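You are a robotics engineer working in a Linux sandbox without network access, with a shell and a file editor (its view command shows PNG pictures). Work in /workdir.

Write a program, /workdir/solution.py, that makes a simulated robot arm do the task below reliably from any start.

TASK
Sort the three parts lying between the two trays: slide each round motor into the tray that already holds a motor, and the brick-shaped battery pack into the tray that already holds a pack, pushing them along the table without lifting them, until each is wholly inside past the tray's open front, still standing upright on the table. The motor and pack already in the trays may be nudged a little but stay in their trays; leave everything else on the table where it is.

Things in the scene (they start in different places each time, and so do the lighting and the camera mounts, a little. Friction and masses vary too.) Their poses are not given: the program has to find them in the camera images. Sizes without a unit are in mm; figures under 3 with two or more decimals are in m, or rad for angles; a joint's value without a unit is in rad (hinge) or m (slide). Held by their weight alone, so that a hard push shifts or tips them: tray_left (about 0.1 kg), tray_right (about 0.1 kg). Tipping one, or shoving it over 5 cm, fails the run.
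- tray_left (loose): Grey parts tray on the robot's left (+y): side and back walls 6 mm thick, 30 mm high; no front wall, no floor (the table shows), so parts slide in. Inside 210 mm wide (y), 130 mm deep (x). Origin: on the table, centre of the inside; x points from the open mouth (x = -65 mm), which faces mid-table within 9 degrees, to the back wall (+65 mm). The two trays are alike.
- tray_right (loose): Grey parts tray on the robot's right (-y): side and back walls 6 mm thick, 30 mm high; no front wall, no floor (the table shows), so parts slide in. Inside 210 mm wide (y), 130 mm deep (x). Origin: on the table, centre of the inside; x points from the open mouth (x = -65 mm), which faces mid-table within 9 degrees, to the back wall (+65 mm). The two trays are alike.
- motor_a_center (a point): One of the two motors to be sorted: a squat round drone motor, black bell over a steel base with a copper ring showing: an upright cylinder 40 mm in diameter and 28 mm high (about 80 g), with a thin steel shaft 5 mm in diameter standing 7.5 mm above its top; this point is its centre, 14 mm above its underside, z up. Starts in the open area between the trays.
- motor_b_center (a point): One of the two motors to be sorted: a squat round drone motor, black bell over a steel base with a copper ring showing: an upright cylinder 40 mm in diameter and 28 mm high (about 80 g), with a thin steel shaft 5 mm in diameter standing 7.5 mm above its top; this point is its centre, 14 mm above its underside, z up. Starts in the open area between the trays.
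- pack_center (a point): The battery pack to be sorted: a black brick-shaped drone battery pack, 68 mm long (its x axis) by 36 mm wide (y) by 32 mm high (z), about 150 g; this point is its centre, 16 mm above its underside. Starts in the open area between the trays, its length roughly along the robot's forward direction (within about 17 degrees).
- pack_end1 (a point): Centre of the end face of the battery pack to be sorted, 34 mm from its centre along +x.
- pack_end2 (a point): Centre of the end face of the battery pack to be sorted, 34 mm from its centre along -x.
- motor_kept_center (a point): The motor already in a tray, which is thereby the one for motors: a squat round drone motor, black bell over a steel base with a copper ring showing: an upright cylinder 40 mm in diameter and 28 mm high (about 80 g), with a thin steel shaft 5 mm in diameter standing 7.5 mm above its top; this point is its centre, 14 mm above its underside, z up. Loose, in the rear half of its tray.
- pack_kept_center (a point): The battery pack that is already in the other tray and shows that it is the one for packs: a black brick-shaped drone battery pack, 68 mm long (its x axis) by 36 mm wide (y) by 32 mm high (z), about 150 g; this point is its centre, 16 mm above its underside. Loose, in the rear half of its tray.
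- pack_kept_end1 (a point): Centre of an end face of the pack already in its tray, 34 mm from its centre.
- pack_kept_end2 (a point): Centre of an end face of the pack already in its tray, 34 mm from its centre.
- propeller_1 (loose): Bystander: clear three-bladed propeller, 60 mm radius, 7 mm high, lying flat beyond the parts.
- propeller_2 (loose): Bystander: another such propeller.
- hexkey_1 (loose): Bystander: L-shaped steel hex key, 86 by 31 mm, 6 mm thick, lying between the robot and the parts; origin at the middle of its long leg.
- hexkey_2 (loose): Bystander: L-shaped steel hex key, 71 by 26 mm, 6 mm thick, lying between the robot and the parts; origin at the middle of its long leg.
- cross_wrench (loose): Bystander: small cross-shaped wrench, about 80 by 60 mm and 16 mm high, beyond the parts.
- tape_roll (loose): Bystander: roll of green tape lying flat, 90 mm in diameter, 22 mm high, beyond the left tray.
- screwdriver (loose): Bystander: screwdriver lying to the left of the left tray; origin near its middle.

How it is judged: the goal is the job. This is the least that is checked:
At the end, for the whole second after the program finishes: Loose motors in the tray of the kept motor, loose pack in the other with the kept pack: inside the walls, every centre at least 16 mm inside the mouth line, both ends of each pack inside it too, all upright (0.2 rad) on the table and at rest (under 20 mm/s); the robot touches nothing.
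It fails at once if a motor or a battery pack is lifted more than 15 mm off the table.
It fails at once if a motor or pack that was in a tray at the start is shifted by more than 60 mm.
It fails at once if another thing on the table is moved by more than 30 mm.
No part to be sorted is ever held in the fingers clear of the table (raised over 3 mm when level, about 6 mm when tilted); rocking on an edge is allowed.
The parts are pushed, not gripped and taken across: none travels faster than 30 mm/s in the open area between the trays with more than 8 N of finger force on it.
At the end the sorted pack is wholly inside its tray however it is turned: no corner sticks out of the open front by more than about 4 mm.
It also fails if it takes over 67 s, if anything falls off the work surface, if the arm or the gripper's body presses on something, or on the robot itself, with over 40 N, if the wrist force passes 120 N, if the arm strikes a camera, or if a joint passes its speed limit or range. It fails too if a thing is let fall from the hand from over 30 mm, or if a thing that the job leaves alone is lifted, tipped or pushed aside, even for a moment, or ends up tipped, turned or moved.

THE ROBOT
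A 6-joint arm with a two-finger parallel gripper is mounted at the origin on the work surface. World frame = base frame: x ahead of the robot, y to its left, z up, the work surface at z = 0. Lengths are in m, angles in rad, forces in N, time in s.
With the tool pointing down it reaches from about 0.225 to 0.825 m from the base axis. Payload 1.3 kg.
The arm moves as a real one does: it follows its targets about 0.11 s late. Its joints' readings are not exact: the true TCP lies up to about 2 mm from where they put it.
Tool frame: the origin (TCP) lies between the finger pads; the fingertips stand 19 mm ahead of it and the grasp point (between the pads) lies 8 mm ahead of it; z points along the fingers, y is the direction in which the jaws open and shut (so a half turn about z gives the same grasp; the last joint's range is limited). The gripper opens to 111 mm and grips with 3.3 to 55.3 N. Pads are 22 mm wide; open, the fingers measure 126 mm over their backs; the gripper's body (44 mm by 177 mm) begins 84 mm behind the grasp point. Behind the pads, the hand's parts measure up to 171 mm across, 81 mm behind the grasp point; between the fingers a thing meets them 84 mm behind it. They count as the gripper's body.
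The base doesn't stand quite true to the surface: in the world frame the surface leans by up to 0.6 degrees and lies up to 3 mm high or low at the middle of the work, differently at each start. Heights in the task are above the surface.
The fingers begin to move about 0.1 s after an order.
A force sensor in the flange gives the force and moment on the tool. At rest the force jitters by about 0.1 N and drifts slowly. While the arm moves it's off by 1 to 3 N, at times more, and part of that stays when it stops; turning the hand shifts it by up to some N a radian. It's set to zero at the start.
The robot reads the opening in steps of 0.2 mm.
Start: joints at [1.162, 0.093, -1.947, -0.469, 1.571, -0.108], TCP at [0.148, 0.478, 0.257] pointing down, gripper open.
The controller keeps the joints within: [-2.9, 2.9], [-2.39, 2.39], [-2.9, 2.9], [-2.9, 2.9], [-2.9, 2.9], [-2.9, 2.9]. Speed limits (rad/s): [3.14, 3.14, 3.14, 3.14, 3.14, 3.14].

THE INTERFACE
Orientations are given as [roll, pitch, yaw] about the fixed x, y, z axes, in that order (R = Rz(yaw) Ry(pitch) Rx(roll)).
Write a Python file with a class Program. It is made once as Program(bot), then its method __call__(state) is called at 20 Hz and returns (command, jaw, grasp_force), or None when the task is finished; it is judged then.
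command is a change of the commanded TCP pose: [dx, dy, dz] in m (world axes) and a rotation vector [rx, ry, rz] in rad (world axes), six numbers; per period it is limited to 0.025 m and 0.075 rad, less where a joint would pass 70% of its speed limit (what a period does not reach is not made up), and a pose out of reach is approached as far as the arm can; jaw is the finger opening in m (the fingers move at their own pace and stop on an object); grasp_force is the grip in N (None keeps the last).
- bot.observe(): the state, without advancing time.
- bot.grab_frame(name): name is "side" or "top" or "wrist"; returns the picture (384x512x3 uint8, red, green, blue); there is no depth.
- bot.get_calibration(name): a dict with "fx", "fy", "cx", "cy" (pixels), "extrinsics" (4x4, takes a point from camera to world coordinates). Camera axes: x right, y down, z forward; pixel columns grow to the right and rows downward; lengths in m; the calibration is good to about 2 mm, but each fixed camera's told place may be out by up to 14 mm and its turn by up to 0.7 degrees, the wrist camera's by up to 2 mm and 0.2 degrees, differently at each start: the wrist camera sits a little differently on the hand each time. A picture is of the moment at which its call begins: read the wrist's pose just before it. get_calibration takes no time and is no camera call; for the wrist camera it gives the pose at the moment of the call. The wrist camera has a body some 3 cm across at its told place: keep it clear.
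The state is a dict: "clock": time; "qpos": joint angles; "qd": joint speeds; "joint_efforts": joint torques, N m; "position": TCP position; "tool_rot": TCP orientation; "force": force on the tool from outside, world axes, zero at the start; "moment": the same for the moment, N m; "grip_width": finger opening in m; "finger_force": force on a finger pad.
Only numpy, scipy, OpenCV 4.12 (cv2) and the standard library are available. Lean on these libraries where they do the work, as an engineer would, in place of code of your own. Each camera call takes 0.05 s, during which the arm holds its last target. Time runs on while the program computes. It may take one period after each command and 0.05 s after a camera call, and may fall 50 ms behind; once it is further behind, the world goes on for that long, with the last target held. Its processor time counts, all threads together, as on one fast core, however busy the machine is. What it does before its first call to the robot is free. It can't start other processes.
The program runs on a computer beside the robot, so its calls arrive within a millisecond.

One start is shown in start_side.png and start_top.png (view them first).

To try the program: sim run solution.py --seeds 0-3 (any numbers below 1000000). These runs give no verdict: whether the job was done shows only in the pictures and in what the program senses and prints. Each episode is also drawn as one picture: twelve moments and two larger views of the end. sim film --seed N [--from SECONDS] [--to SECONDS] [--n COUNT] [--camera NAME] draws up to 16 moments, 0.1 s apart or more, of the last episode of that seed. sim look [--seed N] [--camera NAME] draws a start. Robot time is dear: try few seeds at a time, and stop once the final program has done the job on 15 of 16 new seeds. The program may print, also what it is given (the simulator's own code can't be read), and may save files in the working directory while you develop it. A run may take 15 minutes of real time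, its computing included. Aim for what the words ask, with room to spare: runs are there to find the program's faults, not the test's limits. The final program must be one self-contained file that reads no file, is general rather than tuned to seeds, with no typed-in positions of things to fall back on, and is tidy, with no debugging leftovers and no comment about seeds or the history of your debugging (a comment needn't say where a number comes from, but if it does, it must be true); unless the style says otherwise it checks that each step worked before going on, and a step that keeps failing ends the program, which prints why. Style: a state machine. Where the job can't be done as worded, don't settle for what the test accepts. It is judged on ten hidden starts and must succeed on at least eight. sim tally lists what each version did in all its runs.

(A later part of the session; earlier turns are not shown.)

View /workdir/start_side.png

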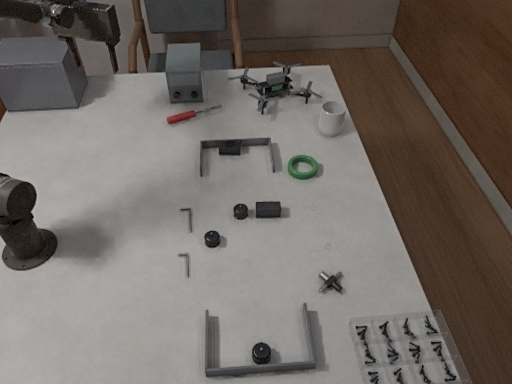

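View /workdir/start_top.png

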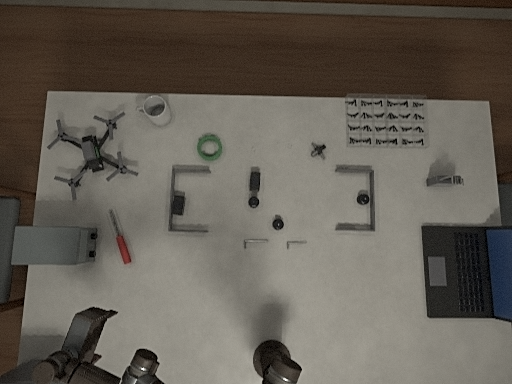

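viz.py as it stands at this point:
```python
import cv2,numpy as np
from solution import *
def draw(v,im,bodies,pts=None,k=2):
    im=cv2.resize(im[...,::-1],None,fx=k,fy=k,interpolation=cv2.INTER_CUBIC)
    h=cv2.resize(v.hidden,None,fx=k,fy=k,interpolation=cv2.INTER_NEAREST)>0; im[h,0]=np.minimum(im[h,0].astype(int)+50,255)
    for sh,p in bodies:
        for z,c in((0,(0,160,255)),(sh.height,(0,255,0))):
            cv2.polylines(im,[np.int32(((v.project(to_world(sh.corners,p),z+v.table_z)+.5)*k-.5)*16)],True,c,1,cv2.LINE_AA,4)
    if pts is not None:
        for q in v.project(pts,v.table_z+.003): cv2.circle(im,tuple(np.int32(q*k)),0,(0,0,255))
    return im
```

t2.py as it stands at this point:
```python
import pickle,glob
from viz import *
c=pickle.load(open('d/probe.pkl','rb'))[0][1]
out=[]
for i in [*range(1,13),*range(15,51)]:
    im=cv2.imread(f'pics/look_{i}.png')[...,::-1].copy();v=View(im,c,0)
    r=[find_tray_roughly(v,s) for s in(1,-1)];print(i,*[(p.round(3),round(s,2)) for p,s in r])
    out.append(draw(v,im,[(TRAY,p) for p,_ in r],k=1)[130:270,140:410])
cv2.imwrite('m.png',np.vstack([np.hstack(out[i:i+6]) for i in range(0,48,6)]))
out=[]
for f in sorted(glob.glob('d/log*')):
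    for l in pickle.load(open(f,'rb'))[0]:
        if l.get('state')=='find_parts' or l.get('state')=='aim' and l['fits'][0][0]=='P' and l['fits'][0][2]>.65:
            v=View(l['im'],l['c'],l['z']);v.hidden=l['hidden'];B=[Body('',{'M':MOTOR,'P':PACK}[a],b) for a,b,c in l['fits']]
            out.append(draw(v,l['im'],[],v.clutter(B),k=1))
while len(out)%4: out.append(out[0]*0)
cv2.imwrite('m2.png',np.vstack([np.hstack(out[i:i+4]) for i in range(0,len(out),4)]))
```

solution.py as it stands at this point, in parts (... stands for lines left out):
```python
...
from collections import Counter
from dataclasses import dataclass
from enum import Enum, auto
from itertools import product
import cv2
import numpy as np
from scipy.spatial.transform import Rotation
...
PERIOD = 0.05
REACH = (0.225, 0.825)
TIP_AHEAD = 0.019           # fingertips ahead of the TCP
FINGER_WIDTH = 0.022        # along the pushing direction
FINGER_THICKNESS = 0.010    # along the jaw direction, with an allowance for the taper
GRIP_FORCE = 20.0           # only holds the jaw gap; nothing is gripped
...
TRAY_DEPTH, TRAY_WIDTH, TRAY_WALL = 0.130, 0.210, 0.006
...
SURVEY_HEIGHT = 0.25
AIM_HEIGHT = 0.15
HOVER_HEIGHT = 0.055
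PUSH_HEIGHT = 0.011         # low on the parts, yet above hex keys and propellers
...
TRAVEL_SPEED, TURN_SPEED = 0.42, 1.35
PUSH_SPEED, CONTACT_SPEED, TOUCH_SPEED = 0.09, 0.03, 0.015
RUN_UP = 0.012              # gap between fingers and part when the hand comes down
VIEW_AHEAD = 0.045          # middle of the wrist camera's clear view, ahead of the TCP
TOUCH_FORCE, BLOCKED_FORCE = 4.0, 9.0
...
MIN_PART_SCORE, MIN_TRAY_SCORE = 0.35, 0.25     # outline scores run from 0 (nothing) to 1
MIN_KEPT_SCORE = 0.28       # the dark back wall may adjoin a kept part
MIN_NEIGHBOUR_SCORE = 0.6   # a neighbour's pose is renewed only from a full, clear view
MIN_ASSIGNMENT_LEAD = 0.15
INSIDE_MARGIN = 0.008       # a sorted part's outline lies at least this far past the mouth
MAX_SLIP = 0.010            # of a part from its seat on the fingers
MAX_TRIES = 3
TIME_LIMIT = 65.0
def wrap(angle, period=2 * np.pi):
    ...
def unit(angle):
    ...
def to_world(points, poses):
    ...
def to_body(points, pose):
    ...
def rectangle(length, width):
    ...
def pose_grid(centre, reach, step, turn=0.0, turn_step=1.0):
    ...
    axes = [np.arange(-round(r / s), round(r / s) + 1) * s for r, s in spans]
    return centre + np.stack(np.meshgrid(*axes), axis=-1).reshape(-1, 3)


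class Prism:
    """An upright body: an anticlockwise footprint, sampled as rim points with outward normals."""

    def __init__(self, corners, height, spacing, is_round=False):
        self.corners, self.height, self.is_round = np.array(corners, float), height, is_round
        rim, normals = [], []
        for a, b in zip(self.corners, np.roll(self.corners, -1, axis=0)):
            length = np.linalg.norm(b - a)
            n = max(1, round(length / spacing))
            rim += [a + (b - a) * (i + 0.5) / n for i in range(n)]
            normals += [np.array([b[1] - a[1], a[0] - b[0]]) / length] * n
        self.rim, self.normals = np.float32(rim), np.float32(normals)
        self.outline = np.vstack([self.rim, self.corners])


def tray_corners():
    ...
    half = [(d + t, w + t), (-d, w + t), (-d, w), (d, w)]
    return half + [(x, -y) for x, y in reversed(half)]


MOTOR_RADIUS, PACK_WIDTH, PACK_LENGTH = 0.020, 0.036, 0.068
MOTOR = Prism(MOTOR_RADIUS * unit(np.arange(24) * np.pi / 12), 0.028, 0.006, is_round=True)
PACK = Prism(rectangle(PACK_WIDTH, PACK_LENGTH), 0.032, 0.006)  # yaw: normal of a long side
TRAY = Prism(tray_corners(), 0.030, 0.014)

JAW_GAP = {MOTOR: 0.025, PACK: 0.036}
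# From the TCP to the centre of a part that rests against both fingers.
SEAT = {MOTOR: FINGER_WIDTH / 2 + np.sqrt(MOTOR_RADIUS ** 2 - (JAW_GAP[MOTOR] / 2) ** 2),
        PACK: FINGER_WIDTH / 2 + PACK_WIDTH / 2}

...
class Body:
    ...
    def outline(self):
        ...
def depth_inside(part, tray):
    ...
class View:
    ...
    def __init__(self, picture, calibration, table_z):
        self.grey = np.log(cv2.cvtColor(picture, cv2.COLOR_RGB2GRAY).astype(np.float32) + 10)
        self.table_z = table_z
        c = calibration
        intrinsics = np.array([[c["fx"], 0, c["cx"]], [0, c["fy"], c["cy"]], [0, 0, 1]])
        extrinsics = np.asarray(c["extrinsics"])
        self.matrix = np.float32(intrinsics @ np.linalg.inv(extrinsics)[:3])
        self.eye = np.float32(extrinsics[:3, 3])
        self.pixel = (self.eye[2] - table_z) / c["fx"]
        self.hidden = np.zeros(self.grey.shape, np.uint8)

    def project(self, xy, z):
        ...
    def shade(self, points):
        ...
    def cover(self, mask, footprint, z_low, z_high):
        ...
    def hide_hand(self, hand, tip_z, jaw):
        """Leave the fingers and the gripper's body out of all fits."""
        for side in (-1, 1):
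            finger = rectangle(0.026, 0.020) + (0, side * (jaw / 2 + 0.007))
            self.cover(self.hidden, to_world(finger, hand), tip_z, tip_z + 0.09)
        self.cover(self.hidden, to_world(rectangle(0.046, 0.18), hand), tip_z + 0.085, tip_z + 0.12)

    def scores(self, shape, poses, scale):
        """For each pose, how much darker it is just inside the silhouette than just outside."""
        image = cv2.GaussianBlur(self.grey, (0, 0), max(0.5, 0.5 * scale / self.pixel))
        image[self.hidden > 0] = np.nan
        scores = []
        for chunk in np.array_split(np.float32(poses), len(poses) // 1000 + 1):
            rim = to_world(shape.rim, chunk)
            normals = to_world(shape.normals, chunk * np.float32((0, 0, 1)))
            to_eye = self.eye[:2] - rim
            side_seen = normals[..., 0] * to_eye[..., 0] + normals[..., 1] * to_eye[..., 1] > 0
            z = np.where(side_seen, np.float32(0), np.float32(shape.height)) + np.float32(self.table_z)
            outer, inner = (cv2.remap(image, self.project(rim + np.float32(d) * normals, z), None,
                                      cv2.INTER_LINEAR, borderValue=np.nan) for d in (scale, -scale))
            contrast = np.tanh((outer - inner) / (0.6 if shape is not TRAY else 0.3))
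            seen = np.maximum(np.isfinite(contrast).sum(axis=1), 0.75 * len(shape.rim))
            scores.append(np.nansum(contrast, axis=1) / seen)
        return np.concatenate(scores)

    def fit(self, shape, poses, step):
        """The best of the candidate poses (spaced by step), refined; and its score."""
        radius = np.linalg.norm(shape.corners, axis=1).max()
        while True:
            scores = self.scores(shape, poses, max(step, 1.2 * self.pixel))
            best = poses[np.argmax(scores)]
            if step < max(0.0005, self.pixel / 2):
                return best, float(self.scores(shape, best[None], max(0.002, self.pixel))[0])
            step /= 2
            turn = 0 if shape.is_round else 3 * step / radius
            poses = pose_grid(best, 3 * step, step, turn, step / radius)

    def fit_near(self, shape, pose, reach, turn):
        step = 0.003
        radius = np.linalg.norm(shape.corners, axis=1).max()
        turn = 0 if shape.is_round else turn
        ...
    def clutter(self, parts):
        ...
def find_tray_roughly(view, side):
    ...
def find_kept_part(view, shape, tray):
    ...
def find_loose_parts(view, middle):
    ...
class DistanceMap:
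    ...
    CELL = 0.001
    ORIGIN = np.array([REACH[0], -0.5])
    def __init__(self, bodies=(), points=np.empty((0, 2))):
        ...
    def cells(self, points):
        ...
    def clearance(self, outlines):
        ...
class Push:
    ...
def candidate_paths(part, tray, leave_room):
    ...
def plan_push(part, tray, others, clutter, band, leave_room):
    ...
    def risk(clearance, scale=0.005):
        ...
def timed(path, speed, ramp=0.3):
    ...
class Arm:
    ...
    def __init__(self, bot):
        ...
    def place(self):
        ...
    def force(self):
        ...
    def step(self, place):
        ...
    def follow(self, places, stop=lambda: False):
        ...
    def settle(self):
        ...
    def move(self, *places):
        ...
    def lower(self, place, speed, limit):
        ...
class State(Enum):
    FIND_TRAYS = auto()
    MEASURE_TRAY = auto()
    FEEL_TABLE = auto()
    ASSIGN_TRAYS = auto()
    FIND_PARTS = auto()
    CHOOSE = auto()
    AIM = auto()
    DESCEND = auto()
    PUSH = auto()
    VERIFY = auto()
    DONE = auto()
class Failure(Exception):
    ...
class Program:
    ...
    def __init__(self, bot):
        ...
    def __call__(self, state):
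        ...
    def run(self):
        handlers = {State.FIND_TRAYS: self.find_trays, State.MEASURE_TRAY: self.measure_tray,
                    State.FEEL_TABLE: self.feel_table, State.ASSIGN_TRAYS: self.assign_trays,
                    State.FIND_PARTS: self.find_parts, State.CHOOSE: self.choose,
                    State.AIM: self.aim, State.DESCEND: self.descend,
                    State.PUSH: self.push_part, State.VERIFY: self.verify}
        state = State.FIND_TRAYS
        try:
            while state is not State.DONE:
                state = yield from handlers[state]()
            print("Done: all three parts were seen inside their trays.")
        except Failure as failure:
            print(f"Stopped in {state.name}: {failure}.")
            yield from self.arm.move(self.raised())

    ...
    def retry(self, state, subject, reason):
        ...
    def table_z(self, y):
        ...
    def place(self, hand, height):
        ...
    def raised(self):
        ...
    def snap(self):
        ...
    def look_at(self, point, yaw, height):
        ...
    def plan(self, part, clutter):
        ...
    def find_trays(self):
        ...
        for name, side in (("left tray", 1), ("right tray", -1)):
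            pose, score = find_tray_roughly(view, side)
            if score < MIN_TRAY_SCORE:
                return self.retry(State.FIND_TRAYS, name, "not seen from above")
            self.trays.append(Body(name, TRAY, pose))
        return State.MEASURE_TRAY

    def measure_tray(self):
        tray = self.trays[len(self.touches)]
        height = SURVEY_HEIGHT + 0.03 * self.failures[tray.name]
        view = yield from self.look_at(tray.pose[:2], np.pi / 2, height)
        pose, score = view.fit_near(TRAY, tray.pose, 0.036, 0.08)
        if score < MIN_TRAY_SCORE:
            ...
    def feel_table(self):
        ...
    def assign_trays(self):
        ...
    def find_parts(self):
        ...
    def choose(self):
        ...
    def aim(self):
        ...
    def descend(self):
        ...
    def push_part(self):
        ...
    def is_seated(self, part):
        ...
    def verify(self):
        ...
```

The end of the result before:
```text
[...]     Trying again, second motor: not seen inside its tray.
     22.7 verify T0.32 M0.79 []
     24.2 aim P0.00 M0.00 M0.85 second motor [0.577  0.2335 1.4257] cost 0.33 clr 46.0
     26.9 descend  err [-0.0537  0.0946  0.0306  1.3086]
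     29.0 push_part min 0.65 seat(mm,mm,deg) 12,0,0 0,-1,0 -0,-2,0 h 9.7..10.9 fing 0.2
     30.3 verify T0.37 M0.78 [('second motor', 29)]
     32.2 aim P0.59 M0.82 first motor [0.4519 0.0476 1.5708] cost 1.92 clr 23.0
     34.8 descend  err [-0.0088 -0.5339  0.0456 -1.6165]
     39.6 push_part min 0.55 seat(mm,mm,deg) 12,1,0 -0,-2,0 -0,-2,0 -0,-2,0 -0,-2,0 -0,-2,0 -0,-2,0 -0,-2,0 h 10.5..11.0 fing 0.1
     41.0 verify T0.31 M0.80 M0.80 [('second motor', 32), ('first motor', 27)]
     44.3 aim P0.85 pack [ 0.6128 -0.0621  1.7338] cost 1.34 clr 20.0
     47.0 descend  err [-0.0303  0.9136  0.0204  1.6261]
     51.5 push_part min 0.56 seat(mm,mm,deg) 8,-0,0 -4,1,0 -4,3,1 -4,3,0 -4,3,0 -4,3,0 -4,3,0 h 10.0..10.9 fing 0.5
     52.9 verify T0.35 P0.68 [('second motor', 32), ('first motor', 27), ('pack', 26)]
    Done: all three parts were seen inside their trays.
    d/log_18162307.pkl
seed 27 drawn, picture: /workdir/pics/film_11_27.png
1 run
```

```bash
cd /workdir; cat > t3.py <<'E'
import pickle,glob,sys
from viz import *
out=[];S={'M':MOTOR,'P':PACK,'T':TRAY}
for f in sys.argv[1:]:
    for l in pickle.load(open(f,'rb'))[0]:
        if l.get('state') in('measure_tray','verify'):
            v=View(l['im'],l['c'],l['z']);a,b,c=l['fits'][0]
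            im=cv2.resize(l['im'][...,::-1],None,fx=2,fy=2,interpolation=cv2.INTER_CUBIC)
            for z,col in((0,(0,160,255)),(.03,(0,255,0))):
                for q in v.project(to_world(TRAY.corners,b),z+v.table_z): cv2.circle(im,tuple(np.int32(q*2+1)),2,col,-1)
            im=im[20:460,200:880].copy();cv2.putText(im,f'{c:.2f}',(5,20),0,.7,(255,255,255));out.append(im)
out=out[:12]
while len(out)%3: out.append(out[0]*0)
cv2.imwrite('m.png',np.vstack([np.hstack(out[i:i+3]) for i in range(0,len(out),3)]))
E
python3 t3.py d/log_17987576.pkl d/log_18162307.pkl d/log_18040082.pkl
```

View /workdir/m.png

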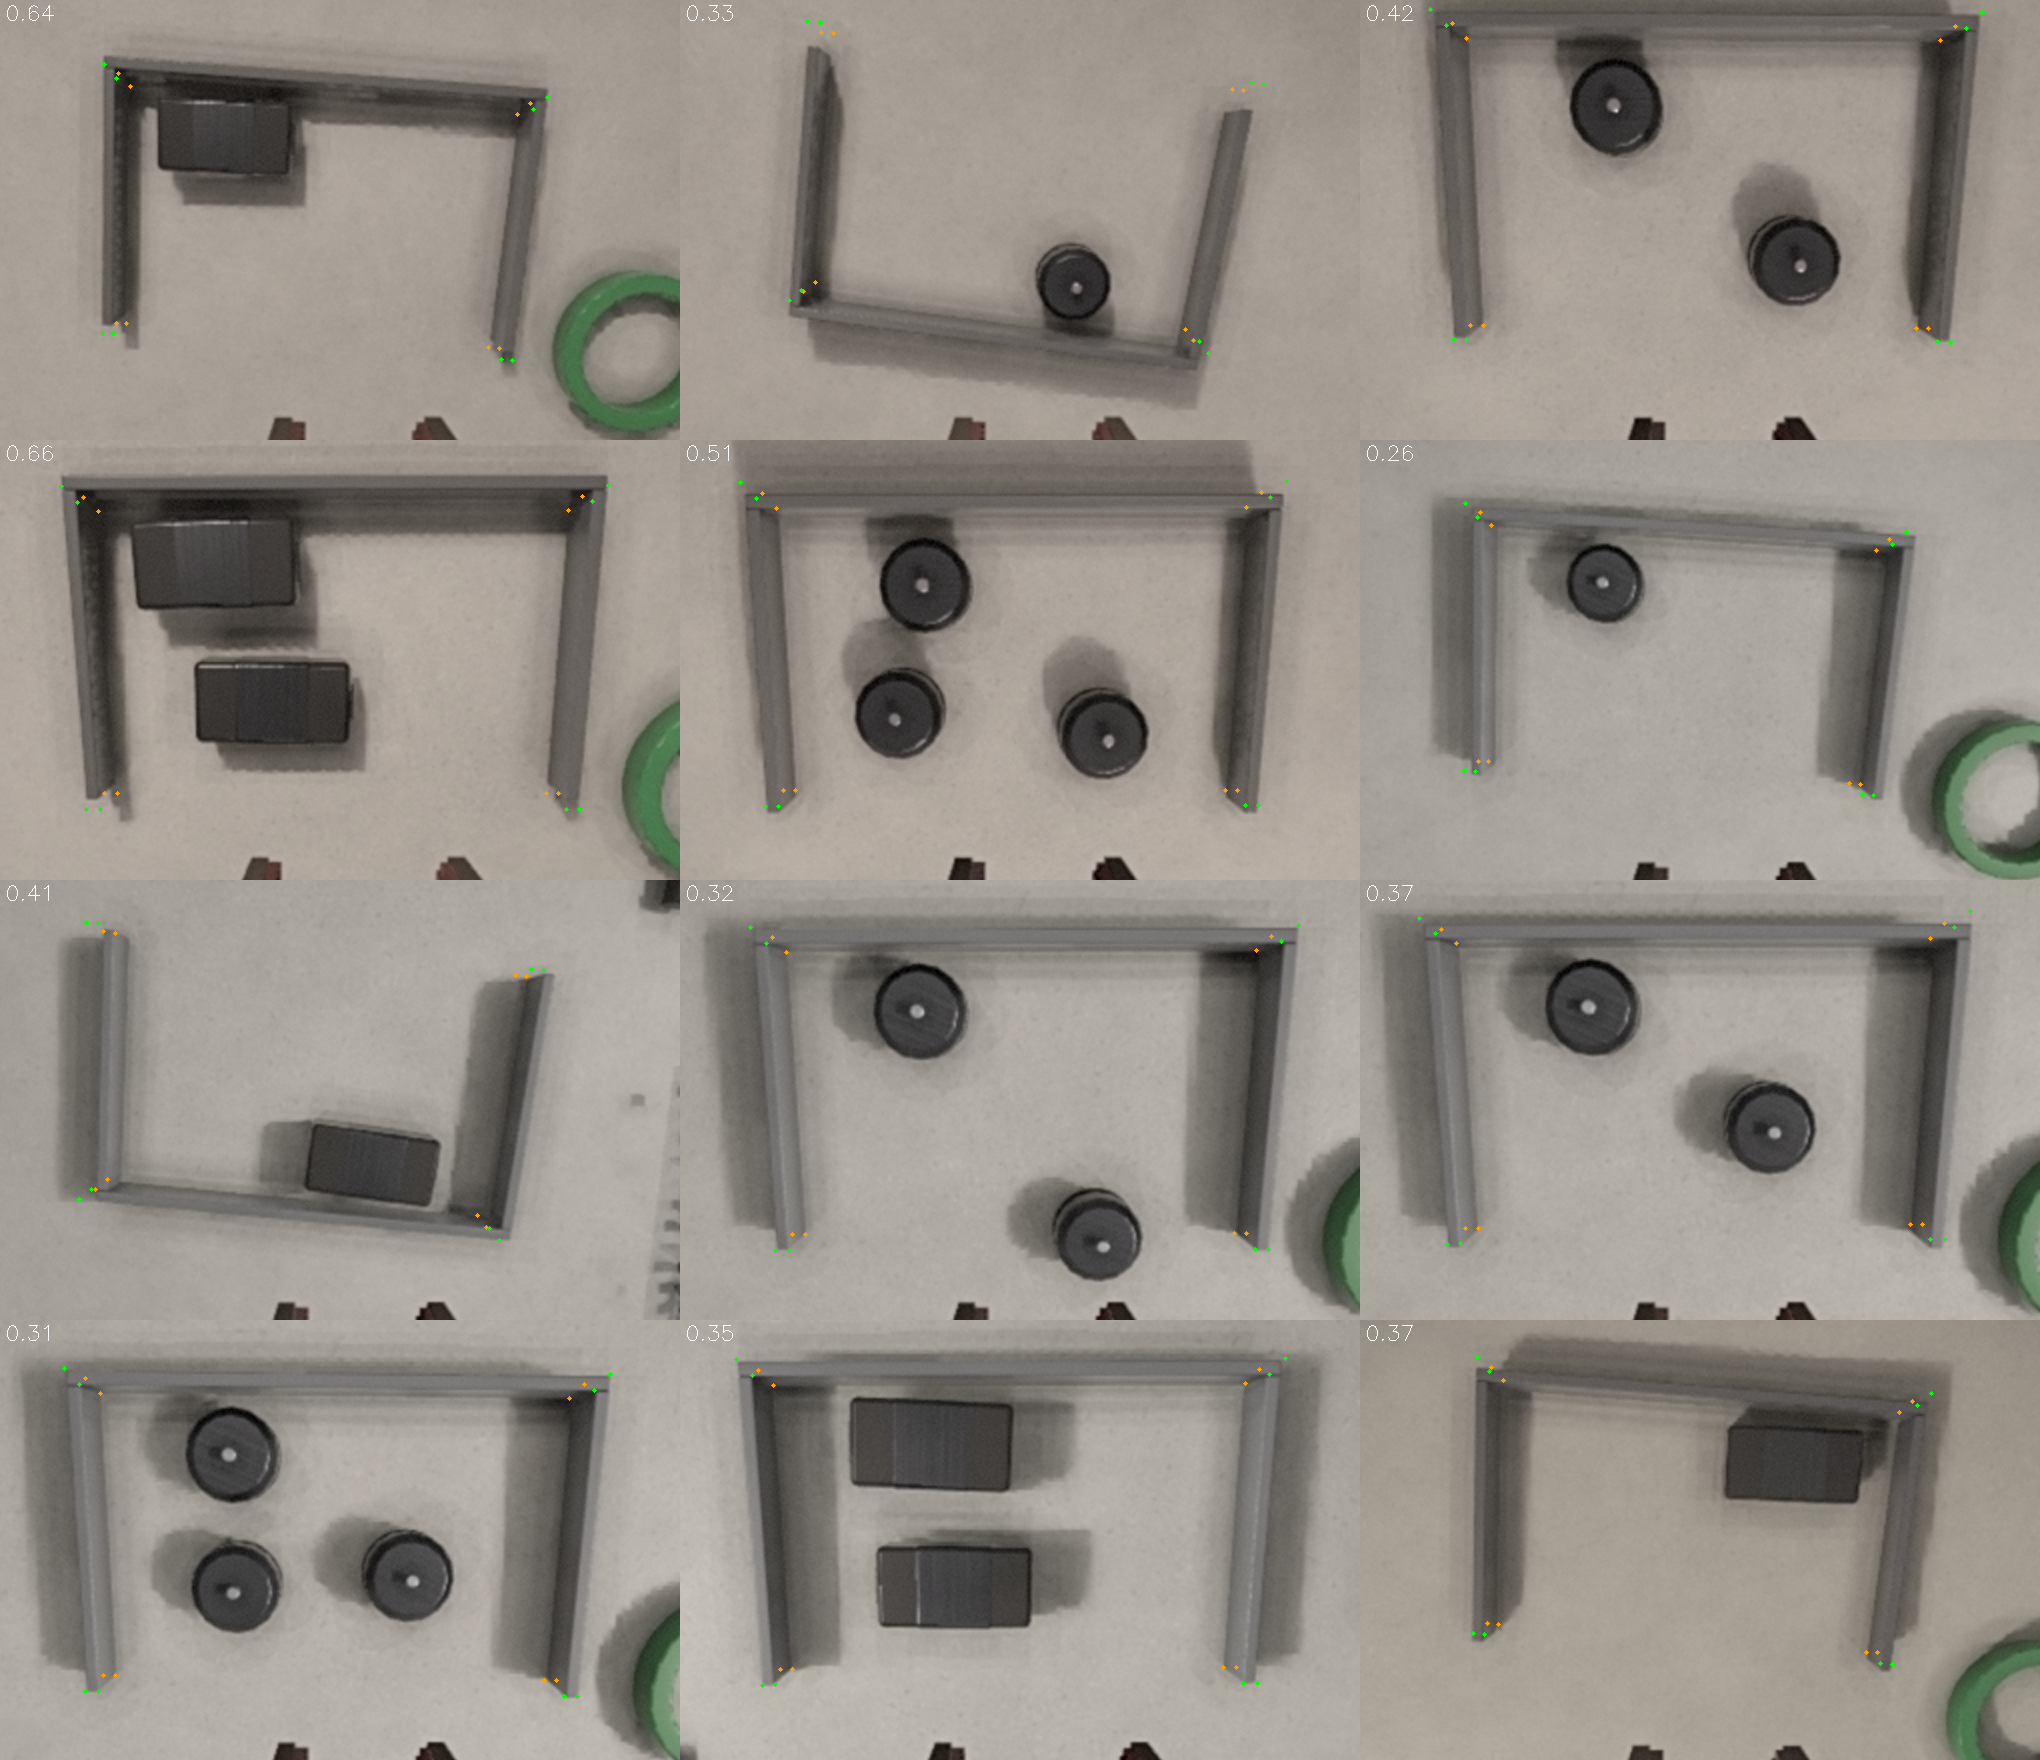

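```bash
cd /workdir; cat > t4.py <<'E'
import pickle,glob,sys
from viz import *
out=[]
for f in sorted(glob.glob('d/log*')):
    for l in pickle.load(open(f,'rb'))[0]:
        if l.get('state') in('measure_tray',):
            im=np.log(cv2.GaussianBlur(l['im'].astype(np.float32),(0,0),1)+10);c=im[...,0]-im[...,2];c-=np.median(c[:220])
            out.append(np.uint8(np.clip(160+c*900,0,255))[:230,90:440])
while len(out)%5: out.append(out[0]*0)
cv2.imwrite('m.png',np.vstack([np.hstack(out[i:i+5]) for i in range(0,len(out),5)]))
E
python3 t4.py
```

View /workdir/m.png

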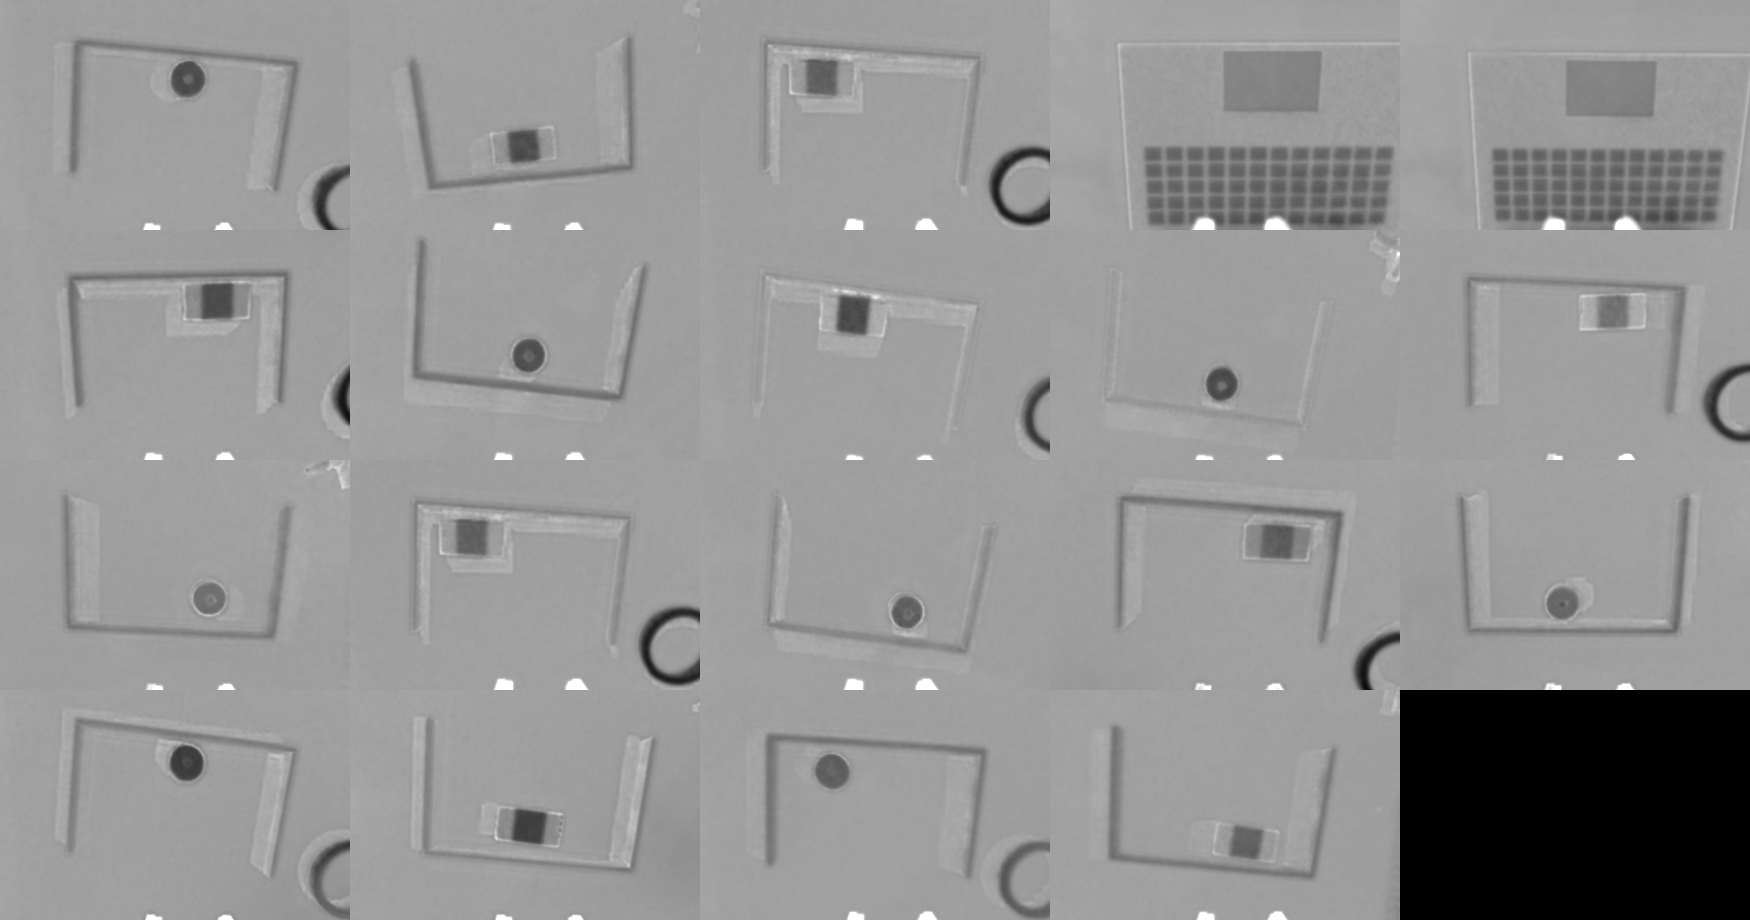

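```bash
cd /workdir; python3 - <<'E'
s=open('solution.py').read()
def rep(a,b):
    global s
    assert s.count(a)==1,a
    s=s.replace(a,b)
rep("""        self.table_z = table_z
""","""        colour = np.log(picture.astype(np.float32) + 10)
        self.warmth = colour[..., 0] - colour[..., 2]
        self.table_z = table_z
""")
a=s.index("    def scores(");b=s.index("    def fit(")
s=s[:a]+'''    def scores(self, shape, poses, scale):
        """For each pose, how much darker it is just inside the silhouette than just outside.
        A tray can be as light as its shadow, so the bluer tint of its top edge counts too."""
        sigma = max(0.5, 0.5 * scale / self.pixel)
        grey, warmth = (np.where(self.hidden, np.float32(np.nan), cv2.GaussianBlur(image, (0, 0), sigma))
                        for image in (self.grey, self.warmth))
        low, high = np.float32(self.table_z), np.float32(self.table_z + shape.height)
        scores = []
        for chunk in np.array_split(np.float32(poses), len(poses) // 1000 + 1):
            rim = to_world(shape.rim, chunk)
            outward = np.float32(scale) * to_world(shape.normals, chunk * np.float32((0, 0, 1)))
            to_eye = self.eye[:2] - rim
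            side_seen = outward[..., 0] * to_eye[..., 0] + outward[..., 1] * to_eye[..., 1] > 0
            darker = self.contrast(grey, rim, outward, np.where(side_seen, low, high))
            if shape is TRAY:
                bluer = self.contrast(warmth, rim, outward, high)
                evidence = 0.65 * np.tanh(darker / 0.3) + 0.35 * np.tanh(bluer / 0.025)
            else:
                evidence = np.tanh(darker / 0.6)
            seen = np.maximum(np.isfinite(evidence).sum(axis=1), 0.75 * len(shape.rim))
            scores.append(np.nansum(evidence, axis=1) / seen)
        return np.concatenate(scores)

    def contrast(self, image, rim, outward, z):
        outer, inner = (cv2.remap(image, self.project(points, z), None, cv2.INTER_LINEAR, borderValue=np.nan)
                        for points in (rim + outward, rim - outward))
        return outer - inner

'''+s[b:]
rep("is_round=False):","is_round=False, per_side=1):")
rep("n = max(1, round","n = max(per_side, round")
rep("TRAY = Prism(tray_corners(), 0.030, 0.014)","TRAY = Prism(tray_corners(), 0.030, 0.014, per_side=5)  # the wall ends pin down the mouth")
open('solution.py','w').write(s)
E
cat > t5.py <<'E'
import pickle,glob,sys
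from viz import *
np.set_printoptions(precision=1,suppress=True,linewidth=200)
out=[]
for f in sorted(glob.glob('d/log*')):
    if '177372' in f: continue
    R={1:[],-1:[]}
    for l in pickle.load(open(f,'rb'))[0]:
        if l.get('state') in('measure_tray','verify'):
            v=View(l['im'],l['c'],l['z']);v.hidden=l['hidden'];a,b,c=l['fits'][0]
            p,s=v.fit_near(TRAY,b+(.011,.013,.03),.036,.08);R[np.sign(p[1])].append((p,s,b))
            if l['state']=='measure_tray':
                im=cv2.resize(l['im'][...,::-1],None,fx=1.5,fy=1.5,interpolation=cv2.INTER_CUBIC)
                for z,col in((0,(0,160,255)),(.03,(0,255,0))):
                    for q in v.project(to_world(TRAY.corners,p),z+v.table_z): cv2.circle(im,tuple(np.int32(q*1.5+.7)),1,col,-1)
                im=im[10:330,180:620].copy();cv2.putText(im,f'{s:.2f}',(5,20),0,.7,(255,255,255));out.append(im)
    for k,r in R.items():
        print(f,k,'new',np.ptp([x[0] for x in r],axis=0)*(1e3,1e3,57),'old',np.ptp([x[2] for x in r],axis=0)*(1e3,1e3,57),[round(x[1],2) for x in r])
while len(out)%4: out.append(out[0]*0)
cv2.imwrite('m.png',np.vstack([np.hstack(out[i:i+4]) for i in range(0,len(out),4)]))
E
python3 t2.py | tr -d '(),[]array' | awk '{print $1,$2,$3,$5,$6,$7,$9}' | column -c 200;  python3 t5.py
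```

View /workdir/m.png

```text
d/log_176758.pkl 1 new [0.8 0.4 0.3] old [2.2 4.9 0.2] [0.59, 0.64, 0.66]
d/log_176758.pkl -1 new [1.1 0.  0.2] old [0.7 3.4 0.3] [0.49, 0.5]
d/log_177780.pkl 1 new [44.  17.4  8.2] old [55.6 22.3  8.9] [0.5, 0.53]
d/log_177780.pkl -1 new [0. 0. 0.] old [0. 0. 0.] [0.38]
d/log_177884.pkl 1 new [0.  1.1 0.2] old [0.  0.4 0.2] [0.48, 0.46]
d/log_177884.pkl -1 new [3.7 3.4 0.3] old [4.1 2.2 0.3] [0.36, 0.38, 0.39]
d/log_177903.pkl 1 new [1.9 0.4 0.2] old [1.9 0.7 0. ] [0.5, 0.58]
d/log_177903.pkl -1 new [3.4 0.  0.2] old [3.4 3.8 0. ] [0.56, 0.53, 0.55]
d/log_17987576.pkl 1 new [0.8 3.4 0.3] old [0.4 0.4 0. ] [0.49, 0.54]
d/log_17987576.pkl -1 new [4.1 4.9 0.2] old [ 6.8 17.6  0.3] [0.32, 0.46, 0.46]
d/log_18040082.pkl 1 new [0.4 0.  0.6] old [0.  0.  0.2] [0.49, 0.54]
d/log_18040082.pkl -1 new [2.3 0.7 0. ] old [9.  1.9 0.5] [0.59, 0.64, 0.62]
d/log_18102631.pkl 1 new [0.4 3.7 0.8] old [1.1 1.1 0.2] [0.34, 0.37, 0.39]
d/log_18102631.pkl -1 new [3.7 1.9 0.2] old [4.9 1.5 0.2] [0.49, 0.51]
d/log_18162307.pkl 1 new [0.8 0.8 0.2] old [4.1 2.6 0.6] [0.44, 0.5, 0.51, 0.5]
d/log_18162307.pkl -1 new [5.6 2.3 0. ] old [0.8 3.  0.2] [0.48, 0.51]
bash: column: command not found
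```

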